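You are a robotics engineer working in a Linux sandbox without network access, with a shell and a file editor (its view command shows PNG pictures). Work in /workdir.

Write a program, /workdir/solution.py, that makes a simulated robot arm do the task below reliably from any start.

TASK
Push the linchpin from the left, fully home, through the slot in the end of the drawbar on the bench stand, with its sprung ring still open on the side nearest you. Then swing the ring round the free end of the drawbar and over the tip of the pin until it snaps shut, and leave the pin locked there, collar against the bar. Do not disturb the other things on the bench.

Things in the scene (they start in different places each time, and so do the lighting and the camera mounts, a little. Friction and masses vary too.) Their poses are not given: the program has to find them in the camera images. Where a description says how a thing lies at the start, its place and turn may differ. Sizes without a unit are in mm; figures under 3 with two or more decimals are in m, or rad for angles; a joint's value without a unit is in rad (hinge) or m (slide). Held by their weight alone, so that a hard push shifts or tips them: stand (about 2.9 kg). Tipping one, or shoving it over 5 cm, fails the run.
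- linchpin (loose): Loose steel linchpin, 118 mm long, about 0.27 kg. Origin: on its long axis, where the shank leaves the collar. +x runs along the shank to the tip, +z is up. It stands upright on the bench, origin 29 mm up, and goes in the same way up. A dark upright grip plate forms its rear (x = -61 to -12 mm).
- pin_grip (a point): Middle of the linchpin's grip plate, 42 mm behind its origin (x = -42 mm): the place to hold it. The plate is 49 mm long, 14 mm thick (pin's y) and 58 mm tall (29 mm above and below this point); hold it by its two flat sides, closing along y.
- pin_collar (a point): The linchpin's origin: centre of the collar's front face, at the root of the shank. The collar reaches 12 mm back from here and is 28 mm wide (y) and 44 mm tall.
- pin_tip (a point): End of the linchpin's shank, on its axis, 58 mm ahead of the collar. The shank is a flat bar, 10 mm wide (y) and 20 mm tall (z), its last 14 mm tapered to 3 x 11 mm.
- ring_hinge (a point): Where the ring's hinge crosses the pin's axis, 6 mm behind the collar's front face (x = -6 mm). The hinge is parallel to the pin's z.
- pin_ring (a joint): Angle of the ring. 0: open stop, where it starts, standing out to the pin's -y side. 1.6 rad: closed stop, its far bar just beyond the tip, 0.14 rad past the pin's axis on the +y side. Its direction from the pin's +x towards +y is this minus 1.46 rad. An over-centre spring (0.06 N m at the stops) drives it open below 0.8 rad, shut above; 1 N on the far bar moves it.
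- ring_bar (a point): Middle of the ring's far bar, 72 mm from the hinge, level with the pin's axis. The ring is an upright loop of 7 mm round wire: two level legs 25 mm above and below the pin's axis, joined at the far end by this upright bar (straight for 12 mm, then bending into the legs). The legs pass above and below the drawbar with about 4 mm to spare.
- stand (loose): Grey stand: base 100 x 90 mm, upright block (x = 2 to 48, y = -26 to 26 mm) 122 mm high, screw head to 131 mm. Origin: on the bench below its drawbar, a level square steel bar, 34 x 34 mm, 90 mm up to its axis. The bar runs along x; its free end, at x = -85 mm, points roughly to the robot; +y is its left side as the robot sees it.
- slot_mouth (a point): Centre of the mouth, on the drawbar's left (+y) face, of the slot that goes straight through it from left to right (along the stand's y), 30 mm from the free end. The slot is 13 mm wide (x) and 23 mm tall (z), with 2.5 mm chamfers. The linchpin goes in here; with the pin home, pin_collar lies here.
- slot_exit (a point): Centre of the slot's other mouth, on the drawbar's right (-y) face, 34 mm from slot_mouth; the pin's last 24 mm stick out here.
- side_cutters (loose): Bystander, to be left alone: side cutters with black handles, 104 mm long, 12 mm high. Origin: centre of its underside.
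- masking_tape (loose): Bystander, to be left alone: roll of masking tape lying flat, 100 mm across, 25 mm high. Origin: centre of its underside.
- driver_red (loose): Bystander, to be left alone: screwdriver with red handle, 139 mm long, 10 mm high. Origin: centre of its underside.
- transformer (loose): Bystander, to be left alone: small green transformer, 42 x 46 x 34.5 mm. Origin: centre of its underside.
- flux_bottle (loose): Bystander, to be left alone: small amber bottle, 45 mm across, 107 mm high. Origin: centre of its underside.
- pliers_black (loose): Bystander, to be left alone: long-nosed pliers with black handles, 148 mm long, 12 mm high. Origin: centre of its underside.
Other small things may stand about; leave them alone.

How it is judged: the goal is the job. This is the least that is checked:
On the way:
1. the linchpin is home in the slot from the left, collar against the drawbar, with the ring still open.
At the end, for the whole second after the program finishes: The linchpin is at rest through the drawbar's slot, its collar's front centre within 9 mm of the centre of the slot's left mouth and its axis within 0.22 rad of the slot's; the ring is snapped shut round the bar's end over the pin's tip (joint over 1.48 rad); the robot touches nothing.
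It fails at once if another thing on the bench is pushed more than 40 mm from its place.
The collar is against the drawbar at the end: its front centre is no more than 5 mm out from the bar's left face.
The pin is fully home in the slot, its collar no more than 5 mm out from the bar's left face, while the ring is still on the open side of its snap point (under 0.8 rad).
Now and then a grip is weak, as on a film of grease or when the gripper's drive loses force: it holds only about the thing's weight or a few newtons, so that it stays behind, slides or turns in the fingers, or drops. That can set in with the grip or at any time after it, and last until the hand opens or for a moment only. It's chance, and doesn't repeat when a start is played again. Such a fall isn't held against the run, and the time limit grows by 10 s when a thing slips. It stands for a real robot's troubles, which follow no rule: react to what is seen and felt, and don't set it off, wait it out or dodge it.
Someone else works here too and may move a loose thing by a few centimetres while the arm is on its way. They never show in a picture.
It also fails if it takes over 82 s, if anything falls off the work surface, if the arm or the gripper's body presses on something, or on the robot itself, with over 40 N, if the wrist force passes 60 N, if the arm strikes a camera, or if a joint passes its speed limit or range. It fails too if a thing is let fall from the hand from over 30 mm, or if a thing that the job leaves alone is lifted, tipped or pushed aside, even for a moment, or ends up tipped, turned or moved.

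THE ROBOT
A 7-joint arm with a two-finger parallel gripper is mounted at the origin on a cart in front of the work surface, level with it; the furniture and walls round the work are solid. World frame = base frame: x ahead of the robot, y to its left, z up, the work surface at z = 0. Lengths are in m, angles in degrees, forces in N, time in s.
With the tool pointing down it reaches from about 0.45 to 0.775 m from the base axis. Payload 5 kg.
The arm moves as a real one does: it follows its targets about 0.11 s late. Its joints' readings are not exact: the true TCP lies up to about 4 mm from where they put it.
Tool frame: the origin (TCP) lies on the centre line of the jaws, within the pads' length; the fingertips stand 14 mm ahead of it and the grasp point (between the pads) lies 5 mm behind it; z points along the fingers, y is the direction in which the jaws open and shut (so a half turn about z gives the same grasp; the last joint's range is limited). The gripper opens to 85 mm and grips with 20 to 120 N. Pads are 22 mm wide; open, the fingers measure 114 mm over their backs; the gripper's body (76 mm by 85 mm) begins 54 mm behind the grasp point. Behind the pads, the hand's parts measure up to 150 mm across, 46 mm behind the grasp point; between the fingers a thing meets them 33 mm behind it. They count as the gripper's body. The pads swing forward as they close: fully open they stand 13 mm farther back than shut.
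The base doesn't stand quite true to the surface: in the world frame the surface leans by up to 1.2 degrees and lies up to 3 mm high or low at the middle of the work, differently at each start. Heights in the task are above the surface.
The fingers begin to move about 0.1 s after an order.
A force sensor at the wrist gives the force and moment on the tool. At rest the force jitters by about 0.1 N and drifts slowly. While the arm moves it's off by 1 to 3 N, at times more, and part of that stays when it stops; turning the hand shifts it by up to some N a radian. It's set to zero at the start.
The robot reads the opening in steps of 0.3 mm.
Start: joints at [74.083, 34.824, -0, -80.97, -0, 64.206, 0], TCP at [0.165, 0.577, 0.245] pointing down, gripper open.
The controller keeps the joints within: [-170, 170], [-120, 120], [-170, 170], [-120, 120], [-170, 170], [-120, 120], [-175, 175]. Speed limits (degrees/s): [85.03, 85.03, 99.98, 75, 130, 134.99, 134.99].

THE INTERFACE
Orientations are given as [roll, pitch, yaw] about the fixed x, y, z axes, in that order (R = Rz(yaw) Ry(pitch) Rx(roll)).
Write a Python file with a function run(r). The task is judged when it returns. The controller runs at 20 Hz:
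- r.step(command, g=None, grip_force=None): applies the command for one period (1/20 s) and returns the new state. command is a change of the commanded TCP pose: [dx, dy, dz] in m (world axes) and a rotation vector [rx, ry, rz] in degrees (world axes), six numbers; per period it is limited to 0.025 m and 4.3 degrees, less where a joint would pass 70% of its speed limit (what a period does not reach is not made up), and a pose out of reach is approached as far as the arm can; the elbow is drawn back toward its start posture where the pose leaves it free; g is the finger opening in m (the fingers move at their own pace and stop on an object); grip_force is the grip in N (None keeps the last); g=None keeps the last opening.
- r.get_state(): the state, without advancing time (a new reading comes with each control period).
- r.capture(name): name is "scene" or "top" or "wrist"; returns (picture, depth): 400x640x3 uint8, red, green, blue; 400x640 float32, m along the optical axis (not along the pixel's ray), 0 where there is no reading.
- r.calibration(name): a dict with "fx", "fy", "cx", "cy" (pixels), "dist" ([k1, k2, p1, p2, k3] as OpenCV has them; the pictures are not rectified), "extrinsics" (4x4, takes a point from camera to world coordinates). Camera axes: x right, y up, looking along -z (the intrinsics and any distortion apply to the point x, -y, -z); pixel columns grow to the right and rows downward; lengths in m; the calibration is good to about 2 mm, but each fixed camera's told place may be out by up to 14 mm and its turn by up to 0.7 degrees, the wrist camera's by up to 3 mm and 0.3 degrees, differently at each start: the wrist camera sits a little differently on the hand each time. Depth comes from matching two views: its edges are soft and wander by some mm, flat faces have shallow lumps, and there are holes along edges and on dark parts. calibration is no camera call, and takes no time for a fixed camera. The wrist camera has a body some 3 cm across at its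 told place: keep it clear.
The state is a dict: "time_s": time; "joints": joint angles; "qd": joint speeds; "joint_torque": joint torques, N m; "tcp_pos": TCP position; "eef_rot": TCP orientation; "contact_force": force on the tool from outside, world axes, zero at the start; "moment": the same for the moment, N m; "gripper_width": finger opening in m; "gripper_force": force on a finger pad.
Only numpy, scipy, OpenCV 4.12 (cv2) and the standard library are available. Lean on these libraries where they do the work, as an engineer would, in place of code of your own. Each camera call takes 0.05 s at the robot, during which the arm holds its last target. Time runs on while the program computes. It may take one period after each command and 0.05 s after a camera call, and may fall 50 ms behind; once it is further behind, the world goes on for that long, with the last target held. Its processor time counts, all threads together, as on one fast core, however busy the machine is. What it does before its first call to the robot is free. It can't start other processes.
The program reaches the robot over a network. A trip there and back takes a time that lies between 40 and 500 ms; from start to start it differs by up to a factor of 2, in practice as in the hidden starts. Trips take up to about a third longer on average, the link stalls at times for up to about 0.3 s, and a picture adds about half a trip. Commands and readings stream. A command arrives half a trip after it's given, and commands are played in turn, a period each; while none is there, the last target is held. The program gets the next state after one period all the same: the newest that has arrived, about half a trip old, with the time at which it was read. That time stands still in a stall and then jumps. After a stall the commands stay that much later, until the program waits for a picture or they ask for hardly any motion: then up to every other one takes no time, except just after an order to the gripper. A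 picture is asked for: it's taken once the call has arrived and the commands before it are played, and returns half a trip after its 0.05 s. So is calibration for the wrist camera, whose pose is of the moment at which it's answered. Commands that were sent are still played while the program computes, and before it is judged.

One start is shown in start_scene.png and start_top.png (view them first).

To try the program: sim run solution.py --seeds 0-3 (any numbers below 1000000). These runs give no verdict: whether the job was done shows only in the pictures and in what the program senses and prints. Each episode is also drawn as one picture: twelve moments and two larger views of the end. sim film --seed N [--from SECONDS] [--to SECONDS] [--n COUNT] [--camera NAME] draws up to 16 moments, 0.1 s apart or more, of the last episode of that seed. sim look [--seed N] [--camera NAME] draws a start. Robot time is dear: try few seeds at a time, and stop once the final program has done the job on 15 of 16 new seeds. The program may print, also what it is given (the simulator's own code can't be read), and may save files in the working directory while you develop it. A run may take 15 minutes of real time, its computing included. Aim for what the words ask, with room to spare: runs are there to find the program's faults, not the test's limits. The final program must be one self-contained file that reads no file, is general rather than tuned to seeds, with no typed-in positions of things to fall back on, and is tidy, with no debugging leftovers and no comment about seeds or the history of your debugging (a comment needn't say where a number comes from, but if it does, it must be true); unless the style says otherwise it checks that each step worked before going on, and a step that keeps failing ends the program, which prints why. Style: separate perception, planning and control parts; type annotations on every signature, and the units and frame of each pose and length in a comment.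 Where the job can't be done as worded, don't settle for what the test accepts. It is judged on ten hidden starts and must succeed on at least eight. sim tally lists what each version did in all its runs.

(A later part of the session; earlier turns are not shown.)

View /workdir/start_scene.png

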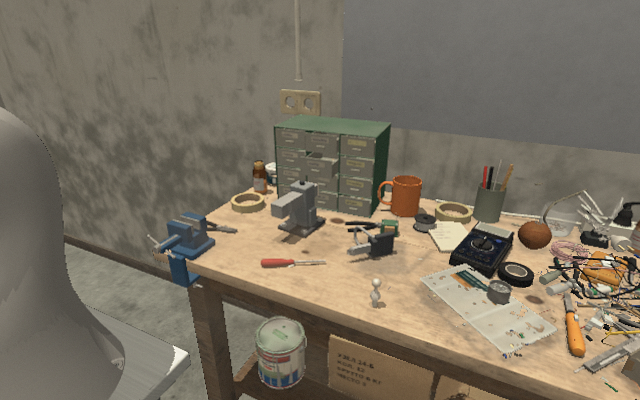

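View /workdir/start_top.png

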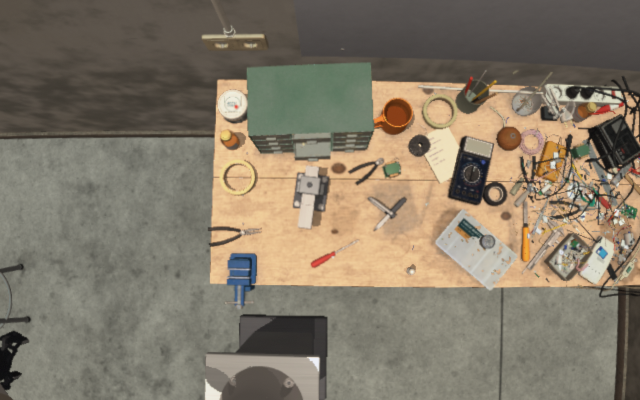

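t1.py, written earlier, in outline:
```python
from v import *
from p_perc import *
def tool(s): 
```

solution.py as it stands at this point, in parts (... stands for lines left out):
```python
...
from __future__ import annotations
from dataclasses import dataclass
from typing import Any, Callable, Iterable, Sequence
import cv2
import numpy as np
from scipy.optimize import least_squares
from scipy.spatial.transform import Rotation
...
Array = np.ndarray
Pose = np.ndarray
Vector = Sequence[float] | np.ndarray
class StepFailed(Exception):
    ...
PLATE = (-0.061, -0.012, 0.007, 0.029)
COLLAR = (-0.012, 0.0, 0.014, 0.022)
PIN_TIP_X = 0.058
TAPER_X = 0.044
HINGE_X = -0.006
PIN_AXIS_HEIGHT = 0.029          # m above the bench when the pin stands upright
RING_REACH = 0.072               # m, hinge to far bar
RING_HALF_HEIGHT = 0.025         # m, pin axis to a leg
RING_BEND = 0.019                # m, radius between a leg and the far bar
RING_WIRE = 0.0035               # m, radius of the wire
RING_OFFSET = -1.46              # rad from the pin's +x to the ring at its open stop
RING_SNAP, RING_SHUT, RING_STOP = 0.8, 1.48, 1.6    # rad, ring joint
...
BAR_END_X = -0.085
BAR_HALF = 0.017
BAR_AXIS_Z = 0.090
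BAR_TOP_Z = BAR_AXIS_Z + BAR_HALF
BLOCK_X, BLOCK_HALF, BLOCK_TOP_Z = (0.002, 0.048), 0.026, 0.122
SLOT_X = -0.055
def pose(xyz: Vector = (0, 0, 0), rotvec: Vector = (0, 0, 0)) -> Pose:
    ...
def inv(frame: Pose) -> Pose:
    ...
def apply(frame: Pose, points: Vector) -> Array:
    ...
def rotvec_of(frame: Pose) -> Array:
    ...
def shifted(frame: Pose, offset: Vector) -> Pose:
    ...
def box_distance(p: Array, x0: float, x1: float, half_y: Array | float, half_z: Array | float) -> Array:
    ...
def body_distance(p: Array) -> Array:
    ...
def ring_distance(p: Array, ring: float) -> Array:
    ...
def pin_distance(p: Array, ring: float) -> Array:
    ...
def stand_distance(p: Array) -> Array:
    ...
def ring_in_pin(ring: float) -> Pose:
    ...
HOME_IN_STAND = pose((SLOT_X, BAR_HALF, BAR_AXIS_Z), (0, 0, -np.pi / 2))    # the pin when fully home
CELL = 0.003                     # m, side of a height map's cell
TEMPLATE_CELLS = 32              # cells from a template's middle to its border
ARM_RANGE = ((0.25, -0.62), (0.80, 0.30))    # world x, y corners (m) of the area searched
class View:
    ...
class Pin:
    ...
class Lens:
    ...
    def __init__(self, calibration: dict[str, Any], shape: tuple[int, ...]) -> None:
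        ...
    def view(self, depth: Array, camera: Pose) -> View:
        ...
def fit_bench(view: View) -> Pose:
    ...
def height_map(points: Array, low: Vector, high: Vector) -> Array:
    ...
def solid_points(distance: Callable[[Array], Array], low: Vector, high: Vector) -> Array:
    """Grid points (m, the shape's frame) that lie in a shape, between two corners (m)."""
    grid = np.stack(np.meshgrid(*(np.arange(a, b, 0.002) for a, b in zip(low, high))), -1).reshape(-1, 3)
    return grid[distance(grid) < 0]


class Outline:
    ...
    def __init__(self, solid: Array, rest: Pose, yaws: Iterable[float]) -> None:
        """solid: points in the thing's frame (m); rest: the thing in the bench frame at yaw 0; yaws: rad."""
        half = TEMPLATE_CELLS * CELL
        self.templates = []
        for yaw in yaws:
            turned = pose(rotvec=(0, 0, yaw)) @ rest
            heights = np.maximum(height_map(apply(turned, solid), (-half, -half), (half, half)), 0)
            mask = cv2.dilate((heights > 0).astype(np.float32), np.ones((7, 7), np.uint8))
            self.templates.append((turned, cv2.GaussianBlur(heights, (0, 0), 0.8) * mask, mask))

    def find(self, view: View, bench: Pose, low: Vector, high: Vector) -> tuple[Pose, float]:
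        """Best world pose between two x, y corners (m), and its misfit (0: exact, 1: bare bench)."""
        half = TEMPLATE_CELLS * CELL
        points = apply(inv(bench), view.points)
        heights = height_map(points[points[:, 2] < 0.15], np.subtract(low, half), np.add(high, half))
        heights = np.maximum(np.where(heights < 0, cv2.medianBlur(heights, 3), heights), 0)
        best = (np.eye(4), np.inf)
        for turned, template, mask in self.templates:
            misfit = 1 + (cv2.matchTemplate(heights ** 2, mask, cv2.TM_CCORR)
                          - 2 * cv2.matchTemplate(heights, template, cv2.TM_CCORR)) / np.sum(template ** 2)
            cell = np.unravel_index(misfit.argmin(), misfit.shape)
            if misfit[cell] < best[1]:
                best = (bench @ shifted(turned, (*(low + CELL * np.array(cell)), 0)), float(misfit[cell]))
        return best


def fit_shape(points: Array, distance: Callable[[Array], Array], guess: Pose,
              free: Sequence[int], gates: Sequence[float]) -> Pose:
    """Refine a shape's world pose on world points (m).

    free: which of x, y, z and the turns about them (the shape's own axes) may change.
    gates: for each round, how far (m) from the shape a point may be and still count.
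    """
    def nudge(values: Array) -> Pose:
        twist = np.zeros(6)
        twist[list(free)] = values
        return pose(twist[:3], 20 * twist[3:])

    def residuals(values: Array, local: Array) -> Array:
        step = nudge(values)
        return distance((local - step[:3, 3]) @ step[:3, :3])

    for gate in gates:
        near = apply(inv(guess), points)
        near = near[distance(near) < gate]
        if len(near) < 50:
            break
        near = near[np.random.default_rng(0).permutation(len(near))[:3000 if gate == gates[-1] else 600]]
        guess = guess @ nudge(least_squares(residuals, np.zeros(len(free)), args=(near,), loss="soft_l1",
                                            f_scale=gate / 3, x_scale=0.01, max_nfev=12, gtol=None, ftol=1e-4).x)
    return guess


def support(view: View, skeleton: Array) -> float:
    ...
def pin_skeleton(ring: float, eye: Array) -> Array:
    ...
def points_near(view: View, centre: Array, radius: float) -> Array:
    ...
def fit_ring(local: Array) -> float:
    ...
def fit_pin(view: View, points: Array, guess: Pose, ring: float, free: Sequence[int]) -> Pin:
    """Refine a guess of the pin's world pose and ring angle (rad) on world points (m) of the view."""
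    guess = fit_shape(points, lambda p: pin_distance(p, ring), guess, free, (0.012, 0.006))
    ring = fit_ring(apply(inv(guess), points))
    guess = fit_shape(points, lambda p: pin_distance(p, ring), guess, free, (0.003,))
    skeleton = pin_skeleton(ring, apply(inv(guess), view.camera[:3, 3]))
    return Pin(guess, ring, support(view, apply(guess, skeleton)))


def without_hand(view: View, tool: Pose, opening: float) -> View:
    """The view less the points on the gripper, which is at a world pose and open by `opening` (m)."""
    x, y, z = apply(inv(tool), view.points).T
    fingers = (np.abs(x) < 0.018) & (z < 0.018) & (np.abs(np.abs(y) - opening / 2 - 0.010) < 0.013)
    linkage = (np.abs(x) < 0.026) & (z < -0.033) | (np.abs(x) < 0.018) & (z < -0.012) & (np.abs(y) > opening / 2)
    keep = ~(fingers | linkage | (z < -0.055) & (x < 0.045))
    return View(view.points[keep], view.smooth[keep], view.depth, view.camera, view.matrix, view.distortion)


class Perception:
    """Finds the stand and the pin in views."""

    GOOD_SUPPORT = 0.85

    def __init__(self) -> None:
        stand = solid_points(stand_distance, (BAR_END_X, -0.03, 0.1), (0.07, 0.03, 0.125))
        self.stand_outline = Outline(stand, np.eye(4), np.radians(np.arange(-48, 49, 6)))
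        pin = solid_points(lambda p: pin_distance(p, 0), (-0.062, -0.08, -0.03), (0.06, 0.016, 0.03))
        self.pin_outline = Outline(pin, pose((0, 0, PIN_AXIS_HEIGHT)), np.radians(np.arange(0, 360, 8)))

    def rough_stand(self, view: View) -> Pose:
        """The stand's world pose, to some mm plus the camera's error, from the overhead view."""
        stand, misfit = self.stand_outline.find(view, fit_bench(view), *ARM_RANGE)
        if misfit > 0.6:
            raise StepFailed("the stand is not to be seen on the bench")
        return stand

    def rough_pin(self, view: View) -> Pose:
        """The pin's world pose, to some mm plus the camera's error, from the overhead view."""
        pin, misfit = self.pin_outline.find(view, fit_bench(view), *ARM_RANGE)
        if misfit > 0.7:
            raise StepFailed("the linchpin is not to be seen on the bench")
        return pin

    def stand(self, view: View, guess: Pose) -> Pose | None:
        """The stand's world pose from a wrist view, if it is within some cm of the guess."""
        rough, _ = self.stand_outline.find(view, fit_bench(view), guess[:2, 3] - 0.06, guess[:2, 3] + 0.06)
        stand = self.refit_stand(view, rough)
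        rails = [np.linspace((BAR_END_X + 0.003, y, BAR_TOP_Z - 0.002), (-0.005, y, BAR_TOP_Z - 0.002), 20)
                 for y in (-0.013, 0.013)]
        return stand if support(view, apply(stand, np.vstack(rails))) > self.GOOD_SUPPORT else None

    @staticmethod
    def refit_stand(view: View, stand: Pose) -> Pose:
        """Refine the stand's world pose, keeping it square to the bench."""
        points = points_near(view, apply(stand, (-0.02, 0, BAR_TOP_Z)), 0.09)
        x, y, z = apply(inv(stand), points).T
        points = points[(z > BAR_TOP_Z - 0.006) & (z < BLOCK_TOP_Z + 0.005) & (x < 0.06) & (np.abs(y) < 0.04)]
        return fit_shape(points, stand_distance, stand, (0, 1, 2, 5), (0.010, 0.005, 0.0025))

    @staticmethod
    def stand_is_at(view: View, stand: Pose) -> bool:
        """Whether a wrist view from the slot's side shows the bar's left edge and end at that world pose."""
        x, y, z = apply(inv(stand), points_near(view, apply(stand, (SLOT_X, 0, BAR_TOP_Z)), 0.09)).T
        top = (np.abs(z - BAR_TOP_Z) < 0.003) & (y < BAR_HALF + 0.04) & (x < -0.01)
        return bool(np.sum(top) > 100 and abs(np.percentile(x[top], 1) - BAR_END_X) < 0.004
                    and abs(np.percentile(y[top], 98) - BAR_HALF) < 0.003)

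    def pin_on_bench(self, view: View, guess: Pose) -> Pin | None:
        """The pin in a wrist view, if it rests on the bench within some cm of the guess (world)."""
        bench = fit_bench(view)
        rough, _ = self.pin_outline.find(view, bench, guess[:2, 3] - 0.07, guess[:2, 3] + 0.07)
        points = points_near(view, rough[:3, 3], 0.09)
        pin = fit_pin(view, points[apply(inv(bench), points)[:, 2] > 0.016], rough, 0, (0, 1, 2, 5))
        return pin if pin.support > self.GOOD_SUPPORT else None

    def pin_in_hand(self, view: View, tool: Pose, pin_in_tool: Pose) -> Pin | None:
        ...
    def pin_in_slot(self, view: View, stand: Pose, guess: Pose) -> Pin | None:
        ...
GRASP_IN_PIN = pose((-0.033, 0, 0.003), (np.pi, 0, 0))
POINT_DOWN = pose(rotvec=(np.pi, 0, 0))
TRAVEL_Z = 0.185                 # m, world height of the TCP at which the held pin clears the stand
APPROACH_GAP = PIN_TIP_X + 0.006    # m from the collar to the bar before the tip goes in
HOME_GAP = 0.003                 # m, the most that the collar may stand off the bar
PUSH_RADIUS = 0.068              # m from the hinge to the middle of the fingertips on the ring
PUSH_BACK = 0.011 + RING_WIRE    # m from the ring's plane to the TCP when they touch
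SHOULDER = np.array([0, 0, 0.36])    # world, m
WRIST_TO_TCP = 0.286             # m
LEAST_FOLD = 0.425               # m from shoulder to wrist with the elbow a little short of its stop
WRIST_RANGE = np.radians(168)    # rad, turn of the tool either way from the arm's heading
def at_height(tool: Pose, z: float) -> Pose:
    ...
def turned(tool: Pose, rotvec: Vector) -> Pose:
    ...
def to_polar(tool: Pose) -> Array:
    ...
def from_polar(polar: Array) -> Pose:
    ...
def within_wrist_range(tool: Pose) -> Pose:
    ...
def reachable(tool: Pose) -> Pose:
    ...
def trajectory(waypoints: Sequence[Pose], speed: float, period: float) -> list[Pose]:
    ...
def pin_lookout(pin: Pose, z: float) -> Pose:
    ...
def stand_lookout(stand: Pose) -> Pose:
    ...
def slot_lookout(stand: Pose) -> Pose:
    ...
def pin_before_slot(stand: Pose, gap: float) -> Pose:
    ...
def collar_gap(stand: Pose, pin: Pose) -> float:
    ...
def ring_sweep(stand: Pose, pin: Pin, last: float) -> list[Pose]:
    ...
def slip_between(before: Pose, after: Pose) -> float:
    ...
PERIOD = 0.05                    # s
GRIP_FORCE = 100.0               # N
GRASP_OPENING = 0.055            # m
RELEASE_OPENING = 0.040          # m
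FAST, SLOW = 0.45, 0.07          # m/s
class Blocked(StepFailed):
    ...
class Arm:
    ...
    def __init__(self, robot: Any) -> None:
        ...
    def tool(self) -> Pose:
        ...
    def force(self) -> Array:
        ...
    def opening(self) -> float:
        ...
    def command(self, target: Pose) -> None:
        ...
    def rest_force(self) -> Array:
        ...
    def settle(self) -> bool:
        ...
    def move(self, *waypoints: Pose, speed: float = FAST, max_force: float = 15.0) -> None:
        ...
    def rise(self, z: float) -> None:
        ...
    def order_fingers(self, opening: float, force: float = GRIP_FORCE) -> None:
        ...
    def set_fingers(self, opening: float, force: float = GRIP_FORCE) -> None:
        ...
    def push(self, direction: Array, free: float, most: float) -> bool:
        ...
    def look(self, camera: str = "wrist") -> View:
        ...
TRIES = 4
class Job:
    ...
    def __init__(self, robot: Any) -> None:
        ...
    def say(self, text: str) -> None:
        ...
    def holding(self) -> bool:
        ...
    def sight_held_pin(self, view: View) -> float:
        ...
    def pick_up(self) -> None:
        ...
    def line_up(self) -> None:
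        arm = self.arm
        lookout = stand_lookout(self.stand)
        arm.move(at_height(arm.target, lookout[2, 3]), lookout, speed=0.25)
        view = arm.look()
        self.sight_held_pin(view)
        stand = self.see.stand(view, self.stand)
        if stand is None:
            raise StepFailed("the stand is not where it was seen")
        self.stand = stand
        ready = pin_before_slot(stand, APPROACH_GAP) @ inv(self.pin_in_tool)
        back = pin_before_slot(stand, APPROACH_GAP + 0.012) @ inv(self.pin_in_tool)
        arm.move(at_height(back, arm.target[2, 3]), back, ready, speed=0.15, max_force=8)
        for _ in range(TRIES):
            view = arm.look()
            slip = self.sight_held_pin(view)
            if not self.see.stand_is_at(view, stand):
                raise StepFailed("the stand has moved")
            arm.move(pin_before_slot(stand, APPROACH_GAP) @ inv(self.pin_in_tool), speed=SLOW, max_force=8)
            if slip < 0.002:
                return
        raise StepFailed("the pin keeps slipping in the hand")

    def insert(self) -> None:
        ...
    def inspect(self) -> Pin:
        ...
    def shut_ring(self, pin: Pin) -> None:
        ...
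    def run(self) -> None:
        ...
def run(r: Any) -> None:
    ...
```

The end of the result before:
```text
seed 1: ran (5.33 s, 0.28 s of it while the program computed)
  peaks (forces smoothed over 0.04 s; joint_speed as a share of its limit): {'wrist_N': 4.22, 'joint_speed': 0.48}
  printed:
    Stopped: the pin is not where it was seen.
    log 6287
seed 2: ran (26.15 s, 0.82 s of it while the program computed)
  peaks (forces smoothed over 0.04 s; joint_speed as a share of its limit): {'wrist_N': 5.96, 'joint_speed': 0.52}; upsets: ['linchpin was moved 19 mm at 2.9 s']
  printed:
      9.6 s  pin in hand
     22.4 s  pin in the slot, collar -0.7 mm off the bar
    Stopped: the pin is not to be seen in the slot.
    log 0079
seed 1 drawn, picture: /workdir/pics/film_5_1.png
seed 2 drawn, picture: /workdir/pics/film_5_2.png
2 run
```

```bash
cd /workdir; cat > show.py <<'E'
import sys,pickle
from solution import *
np.set_printoptions(precision=4,suppress=True,linewidth=160)
def load(t): return pickle.load(open(f'd/r{t}.pkl','rb'))
def toolof(s): return pose(s['tcp_pos'],Rotation.from_euler('xyz',s['eef_rot'],degrees=True).as_rotvec())
def viewof(l):
    n,im,d,c,s=l; return without_hand(Lens(c,d.shape).view(d,c['extrinsics']),toolof(s),s['gripper_width'])
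def line(im,v,T,pts,colr):
    p=apply(inv(v.camera),apply(T,np.array(pts)/1e3))*[1,-1,-1]
    u=cv2.projectPoints(p,np.zeros(3),np.zeros(3),v.matrix,v.distortion)[0][:,0]
    cv2.polylines(im,[np.rint(u*16).astype(np.int32)],False,colr,1,cv2.LINE_AA,4)
def dpin(im,v,T,ring):
    line(im,v,T,[(-61,7,29),(-12,7,29),(-12,-7,29),(-61,-7,29),(-61,7,29)],(0,255,0))
    line(im,v,T,[(-12,14,22),(0,14,22),(0,-14,22),(-12,-14,22)],(0,255,0))
    line(im,v,T,[(0,5,10),(44,5,10),(58,1.5,5.5),(58,-1.5,5.5),(44,-5,10),(0,-5,10)],(0,255,0))
    line(im,v,T@ring_in_pin(ring),[(0,0,25),(53,0,25),(66,0,19),(72,0,6),(72,0,-6),(66,0,-19),(53,0,-25),(0,0,-25)],(0,255,255))
def dstand(im,v,T):
    line(im,v,T,[(2,17,107),(-85,17,107),(-85,-17,107),(2,-17,107)],(0,0,255)); line(im,v,T,[(2,26,122),(48,26,122),(48,-26,122),(2,-26,122),(2,26,122)],(0,0,255))
    line(im,v,T,[(-64,17,104),(-46,17,104),(-46,17,76),(-64,17,76),(-64,17,104)],(255,0,255))
if __name__=='__main__':
    ims=[]
    for a in sys.argv[1:]:
        t,*sel=a.split(':'); log,tr,calls=load(t)
        for i,l in enumerate(log):
            if (sel and str(i) not in sel[0].split(',')) or (not sel and i==0): continue
            im=l[1][...,::-1].copy(); v=viewof(l)
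            for n,k,args,o,dt in calls:
                if k!=i: continue
                print(t,i,round(l[4]['time_s'],1),n,round(dt,2),(round(o['ring'],2),round(o['support'],2)) if isinstance(o,dict) else o[:3,3] if isinstance(o,np.ndarray) and o.shape==(4,4) else o)
                if isinstance(o,dict): dpin(im,v,o['pose'],o['ring'])
                elif n=='stand_is_at': dstand(im,v,args[0])
                elif 'stand' in n and o is not None: dstand(im,v,o)
            cv2.putText(im,f'{t}:{i} t={l[4]["time_s"]:.1f}',(5,390),0,.6,(255,255,255),2); ims.append(im)
    if len(ims)%2: ims.append(ims[0]*0)
    cv2.imwrite('m.png',np.vstack([np.hstack(ims[i:i+2]) for i in range(0,len(ims),2)]))
E
python3 show.py 6287 0079
```

View /workdir/m.png

```text
6287 1 3.9 pin_on_bench 0.17 None
0079 1 3.9 pin_on_bench 0.16 (-0.01, 1.0)
0079 2 5.8 pin_on_bench 0.15 (-0.0, 1.0)
0079 3 9.6 pin_in_hand 0.08 (-0.0, 1.0)
0079 4 14.4 pin_in_hand 0.05 (-0.0, 1.0)
0079 4 14.4 refit_stand 0.03 [ 0.5919 -0.0667  0.0013]
0079 4 14.4 stand 0.09 [ 0.5919 -0.0667  0.0013]
0079 5 16.7 pin_in_hand 0.08 (-0.0, 1.0)
0079 5 16.7 stand_is_at 0.01 True
0079 6 22.4 refit_stand 0.03 [ 0.5925 -0.0659  0.0015]
0079 6 22.4 pin_in_slot 0.06 (-0.0, 1.0)
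0079 7 24.6 refit_stand 0.03 [ 0.5918 -0.0669  0.0013]
0079 7 24.6 pin_in_slot 0.07 None
```

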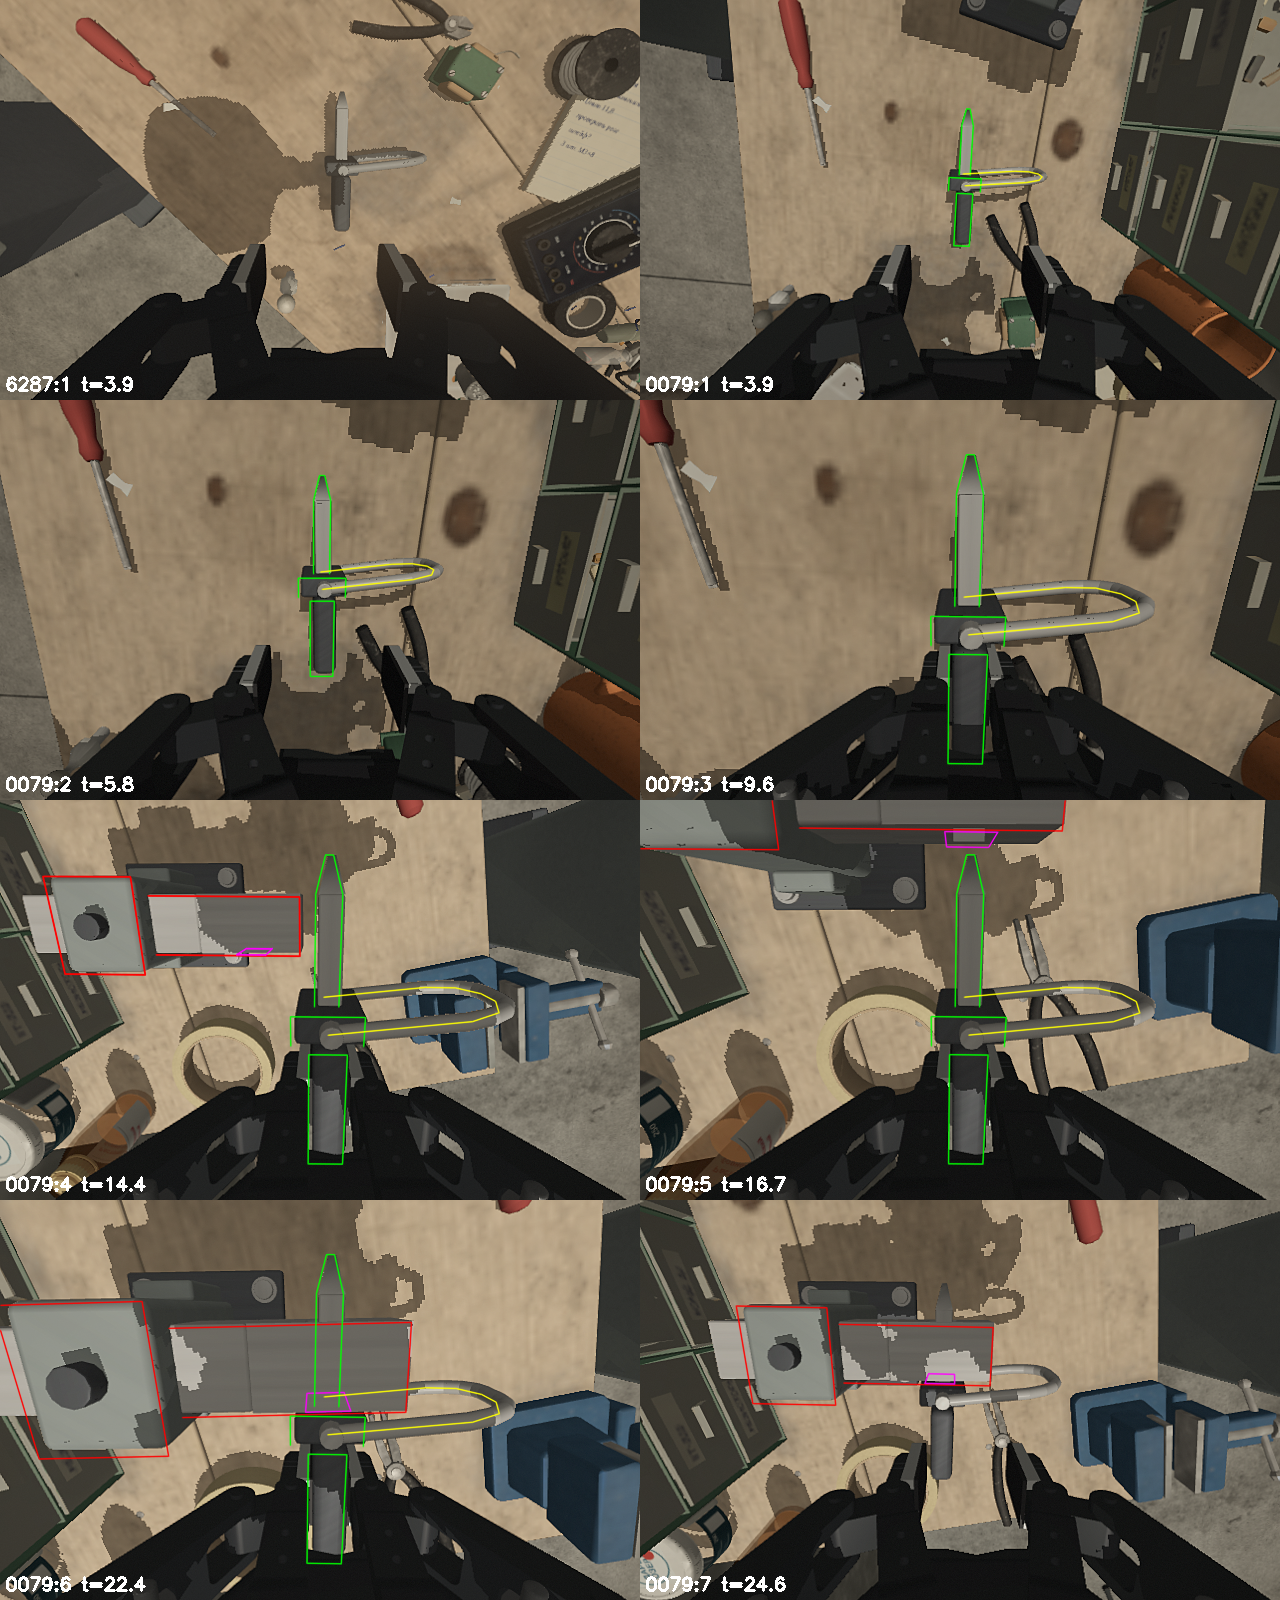

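```bash
cd /workdir; cat > t2.py <<'E'
from show import *
import solution
see=Perception(); see.GOOD_SUPPORT=-1
ims=[]
for t,k in (('6287',1),('0079',7)):
    log,tr,calls=load(t); v=viewof(log[k]); c=calls[-1]
    p=getattr(see,c[0])(v,*c[2]); print(p.ring,p.support,(inv(c[2][-1])@p.pose)[:3,3],rotvec_of(inv(c[2][-1])@p.pose))
    im=log[k][1][...,::-1].copy(); dpin(im,v,p.pose,p.ring)
    d=cv2.applyColorMap(np.clip((v.depth-.1)*1000,0,255).astype('u1'),cv2.COLORMAP_TURBO)
    ims.append(cv2.resize(np.hstack([im[60:300,220:460],d[60:300,220:460]]),None,fx=3,fy=3,interpolation=0))
cv2.imwrite('m.png',np.vstack(ims))
for s in tr:
    if 16.7<s['time_s']<23.5: print(round(s['time_s'],2),s['tcp_pos']*1e3//.1/10,s['contact_force'].round(1),round(s['gripper_force']))
E
python3 t2.py | awk 'NR<3||NR%3==0'
```

View /workdir/m.png

```text
1.699999999999999 0.125 [-0.0175 -0.01    0.0186] [0.0042 0.0155 1.6443]
0.019999999999999934 0.7906976744186046 [ 0.0038 -0.0031 -0.0016] [-0.0384 -0.0971 -0.0239]
16.79 [561.2  55.5  95.8] [-0.9  0.5 -2.7] 97
16.98 [561.2  55.5  95.8] [-1.   0.5 -2.7] 97
17.12 [561.2  55.5  95.8] [-1.   0.4 -2.8] 97
17.28 [561.3  55.5  95.8] [-1.   0.5 -2.6] 97
17.45 [561.3  55.5  95.8] [-1.   0.5 -2.7] 97
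17.59 [561.3  55.5  95.8] [-0.9  0.5 -2.7] 97
17.75 [560.9  53.6  95.8] [-1.3  0.4 -3.2] 97
17.88 [560.2  50.3  95.7] [-1.2  0.5 -2.7] 97
18.04 [559.4  46.5  95.7] [-1.3  0.1 -2.4] 97
18.18 [558.6  43.1  95.6] [-0.7  0.3 -2.5] 97
18.34 [557.7  39.1  95.6] [-0.6  0.4 -2.7] 97
18.5 [556.9  35.3  95.5] [-0.9  1.1 -2.8] 97
18.65 [556.1  31.7  95.5] [-1.1  0.6 -2.6] 97
18.79 [555.3  28.2  95.4] [-1.   0.9 -2.5] 97
18.94 [554.5  24.5  95.4] [-1.   0.9 -2.8] 97
18.97 [554.3  23.9  95.4] [-1.   0.9 -2.8] 97
19.23 [553.1  18.   95.3] [-1.2 -0.  -2.5] 97
19.38 [552.7  16.3  95.3] [-1.1  1.  -3. ] 97
19.53 [551.8  12.5  95.2] [-0.9  0.5 -2.7] 97
19.69 [551.    8.6  95.2] [-1.3  0.3 -2.9] 97
19.85 [550.1   4.8  95.1] [-1.4  0.2 -2.8] 97
20.0 [549.3   1.3  95.1] [-1.3  0.1 -2.6] 97
20.15 [548.8  -1.1  95.1] [-1.   0.4 -2.9] 97
20.3 [548.4  -2.6  95. ] [-1.2  0.4 -2.7] 97
20.44 [548.3  -3.5  95. ] [-1.1  0.5 -2.6] 97
20.59 [548.1  -4.2  95. ] [-1.1  0.5 -2.7] 97
20.73 [548.   -4.7  95. ] [-1.1  0.6 -2.8] 97
20.88 [547.9  -5.3  95. ] [-1.2  0.5 -2.6] 97
21.03 [547.8  -5.9  95. ] [-1.1  0.7 -2.6] 97
21.19 [547.6  -6.5  95. ] [-1.2  0.7 -2.7] 97
21.34 [547.5  -7.1  94.9] [-1.1  0.6 -2.7] 97
21.5 [547.4  -7.8  95. ] [-1.   0.6 -2.7] 97
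21.65 [547.2  -8.3  94.9] [-1.3  0.5 -2.7] 97
21.77 [547.1  -8.6  94.9] [-0.8  3.8 -2.5] 97
22.67 [547.2  -8.5  95. ] [-1.1  0.6 -2.6] 97
22.82 [547.2  -8.5  94.9] [-0.9  0.4  0.5] 0
22.98 [547.2  -8.5  95. ] [-1.   0.4  0.3] 0
23.12 [547.2  -8.5  95. ] [-1.2  0.5  0.2] 0
23.25 [547.2  -8.6  95.1] [-0.9  0.4 -0.2] 0
23.42 [547.1  -8.5 101.1] [-0.9  0.7 -1.3] 0
```

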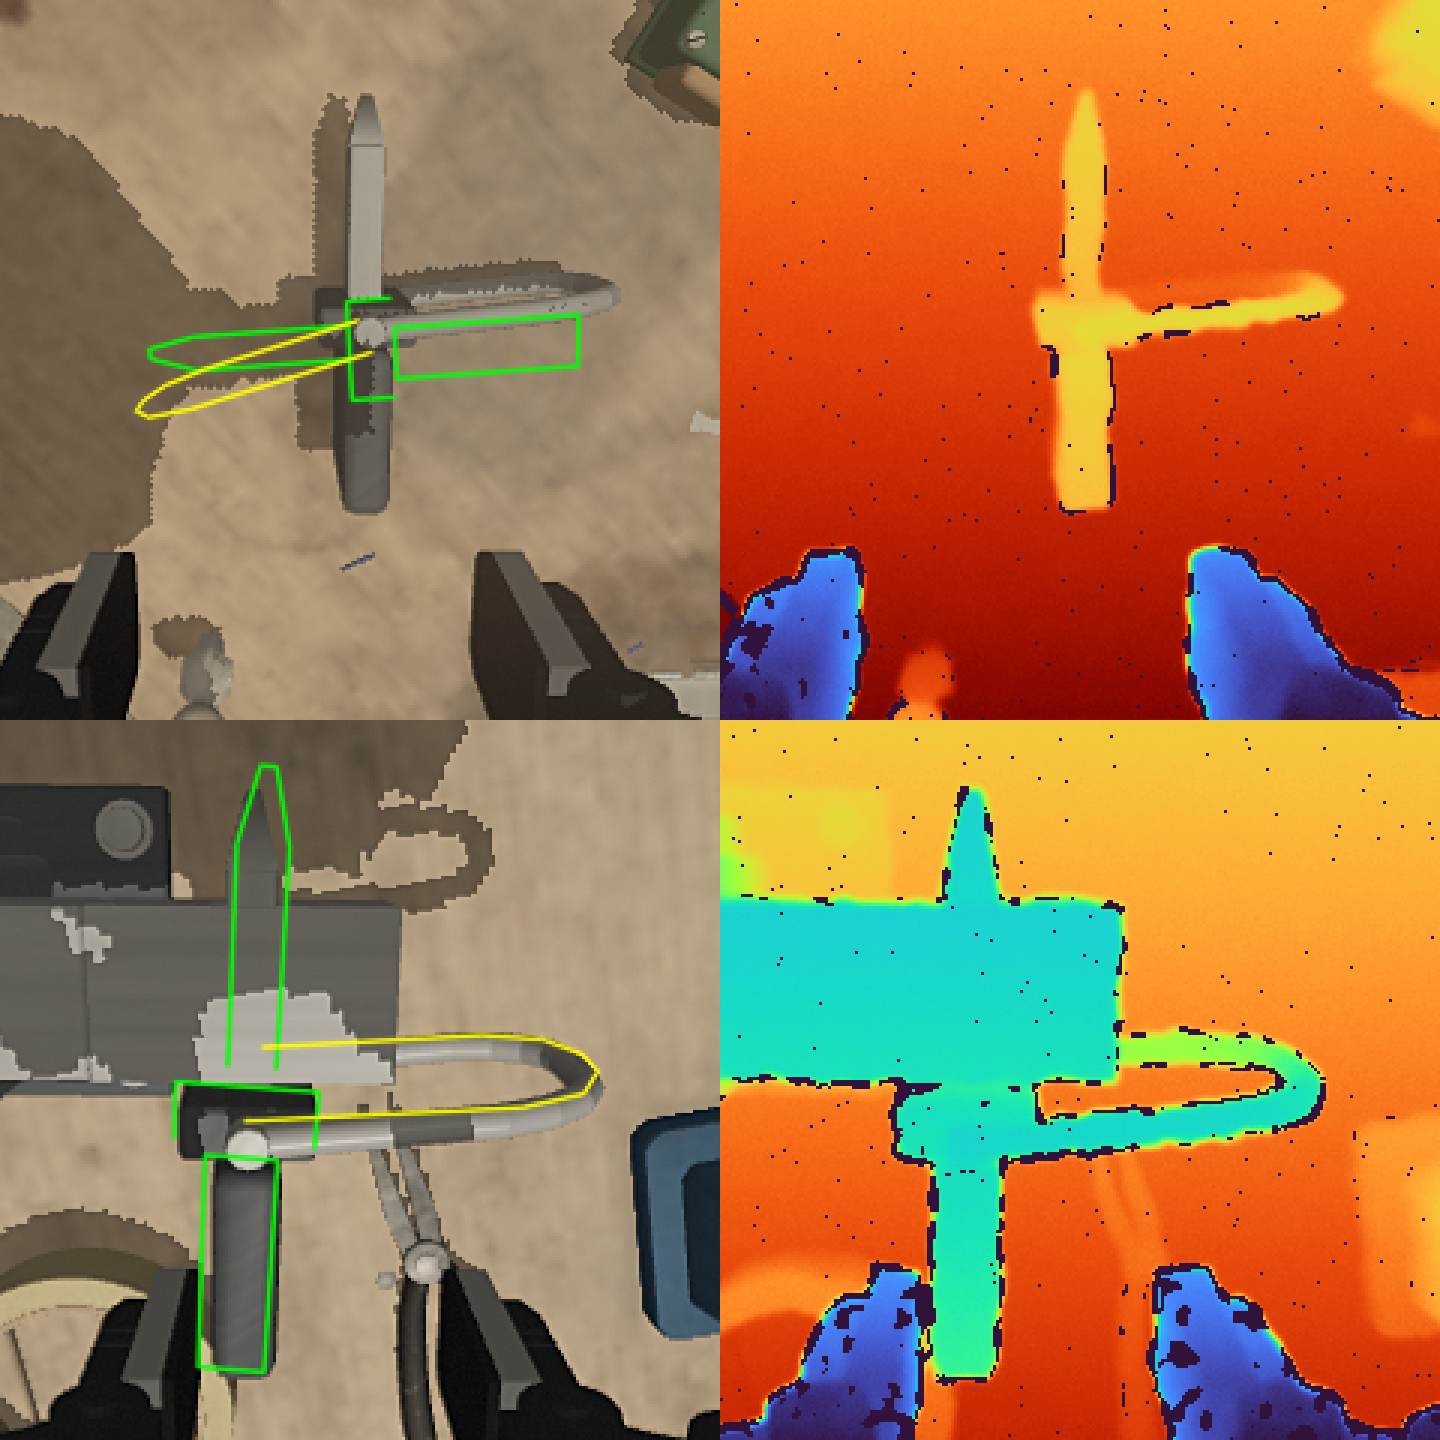

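```bash
cd /workdir; python3 - <<'E'
s=open('solution.py').read()
a=s.index('    def find(self, view'); b=s.index('def fit_shape')
s=s[:a]+'''    def find(self, view: View, bench: Pose, low: Vector, high: Vector) -> list[tuple[float, Pose]]:
        """For each turn, the best world pose between two x, y corners (m), sorted by misfit.

        A misfit of 0 is an exact match and 1 is bare bench.
        """
        half = TEMPLATE_CELLS * CELL
        points = apply(inv(bench), view.points)
        heights = height_map(points[points[:, 2] < 0.15], np.subtract(low, half), np.add(high, half))
        heights = np.maximum(np.where(heights < 0, cv2.medianBlur(heights, 3), heights), 0)
        heights = cv2.GaussianBlur(heights, (0, 0), 1)
        matches = []
        for turned, template, mask in self.templates:
            misfit = 1 + (cv2.matchTemplate(heights ** 2, mask, cv2.TM_CCORR)
                          - 2 * cv2.matchTemplate(heights, template, cv2.TM_CCORR)) / np.sum(template ** 2)
            cell = np.unravel_index(misfit.argmin(), misfit.shape)
            matches.append((float(misfit[cell]), bench @ shifted(turned, (*(low + CELL * np.array(cell)), 0))))
        return sorted(matches, key=lambda match: match[0])


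'''+s[b:]
s=s.replace('(0, 0), 0.8) * mask','(0, 0), 1) * mask').replace('distance(grid) < 0]','distance(grid) < 0.001]').replace('np.ones((7, 7), np.uint8)','np.ones((9, 9), np.uint8)')
s=s.replace('stand, misfit = self.stand_outline.find(view, fit_bench(view), *ARM_RANGE)','misfit, stand = self.stand_outline.find(view, fit_bench(view), *ARM_RANGE)[0]')
s=s.replace('pin, misfit = self.pin_outline.find(view, fit_bench(view), *ARM_RANGE)','misfit, pin = self.pin_outline.find(view, fit_bench(view), *ARM_RANGE)[0]')
s=s.replace('rough, _ = self','_, rough = self').replace('guess[:2, 3] + 0.06)','guess[:2, 3] + 0.06)[0]').replace('guess[:2, 3] + 0.07)','guess[:2, 3] + 0.07)[0]')
s=s.replace('"soft_l1"','"cauchy"').replace('(0.012, 0.006))','(0.012, 0.006, 0.004))')
open('solution.py','w').write(s)
E
cat > t3.py <<'E'
from show import *
from t1 import sc
see=Perception()
for t in ('6287','0079'):
    log,tr,calls=load(t)
    for k in (0,1):
        v=viewof(log[k]); print([(round(m,2),round(np.degrees(rotvec_of(T)[2])),T[:2,3].round(2).tolist()) for m,T in see.pin_outline.find(v,fit_bench(v),*ARM_RANGE)[:8]])
v=viewof(log[7]); st,g=calls[-1][2]
P=points_near(v,g[:3,3],.09); l=apply(inv(st),P); P=P[(stand_distance(l)>.003)&(l[:,2]>.05)]; P=apply(inv(g),P);C=np.zeros((len(P),3))
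cv2.imwrite('m2.png',np.hstack([sc(P,C,(0,1),(-90,90,-90,40)),sc(P,C,(0,2),(-90,90,-60,70))]))
E
python3 t2.py | head -2; python3 t3.py
```

View /workdir/m2.png

```text
-0.040000000000000036 1.0 [-0.0064 -0.0149  0.012 ] [-0.0074  0.0123  0.0264]
0.019999999999999934 0.7906976744186046 [ 0.004  -0.0032 -0.0015] [-0.0376 -0.0974 -0.0284]
[(0.12, 48, [0.51, -0.32]), (0.23, 56, [0.5, -0.33]), (0.23, 40, [0.51, -0.32]), (0.39, 32, [0.52, -0.32]), (0.4, 64, [0.5, -0.33]), (0.42, -128, [0.48, -0.36]), (0.44, -136, [0.48, -0.36]), (0.44, -120, [0.48, -0.37])]
[(0.4, 48, [0.51, -0.34]), (0.43, -112, [0.45, -0.61]), (0.44, 56, [0.51, -0.34]), (0.46, 72, [0.47, -0.57]), (0.46, 128, [0.52, -0.51]), (0.47, -120, [0.45, -0.62]), (0.47, 160, [0.64, -0.36]), (0.47, 152, [0.63, -0.35])]
[(0.18, 96, [0.56, -0.23]), (0.25, 104, [0.56, -0.24]), (0.26, 88, [0.57, -0.23]), (0.34, 112, [0.56, -0.25]), (0.4, -88, [0.57, -0.25]), (0.41, 80, [0.57, -0.23]), (0.43, 120, [0.56, -0.25]), (0.43, -80, [0.57, -0.29])]
[(0.12, 96, [0.57, -0.25]), (0.19, 88, [0.57, -0.25]), (0.39, 104, [0.57, -0.26]), (0.43, -88, [0.58, -0.28]), (0.44, -176, [0.57, -0.25]), (0.46, 8, [0.61, -0.25]), (0.48, -128, [0.38, -0.42]), (0.48, 176, [0.57, -0.25])]
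```

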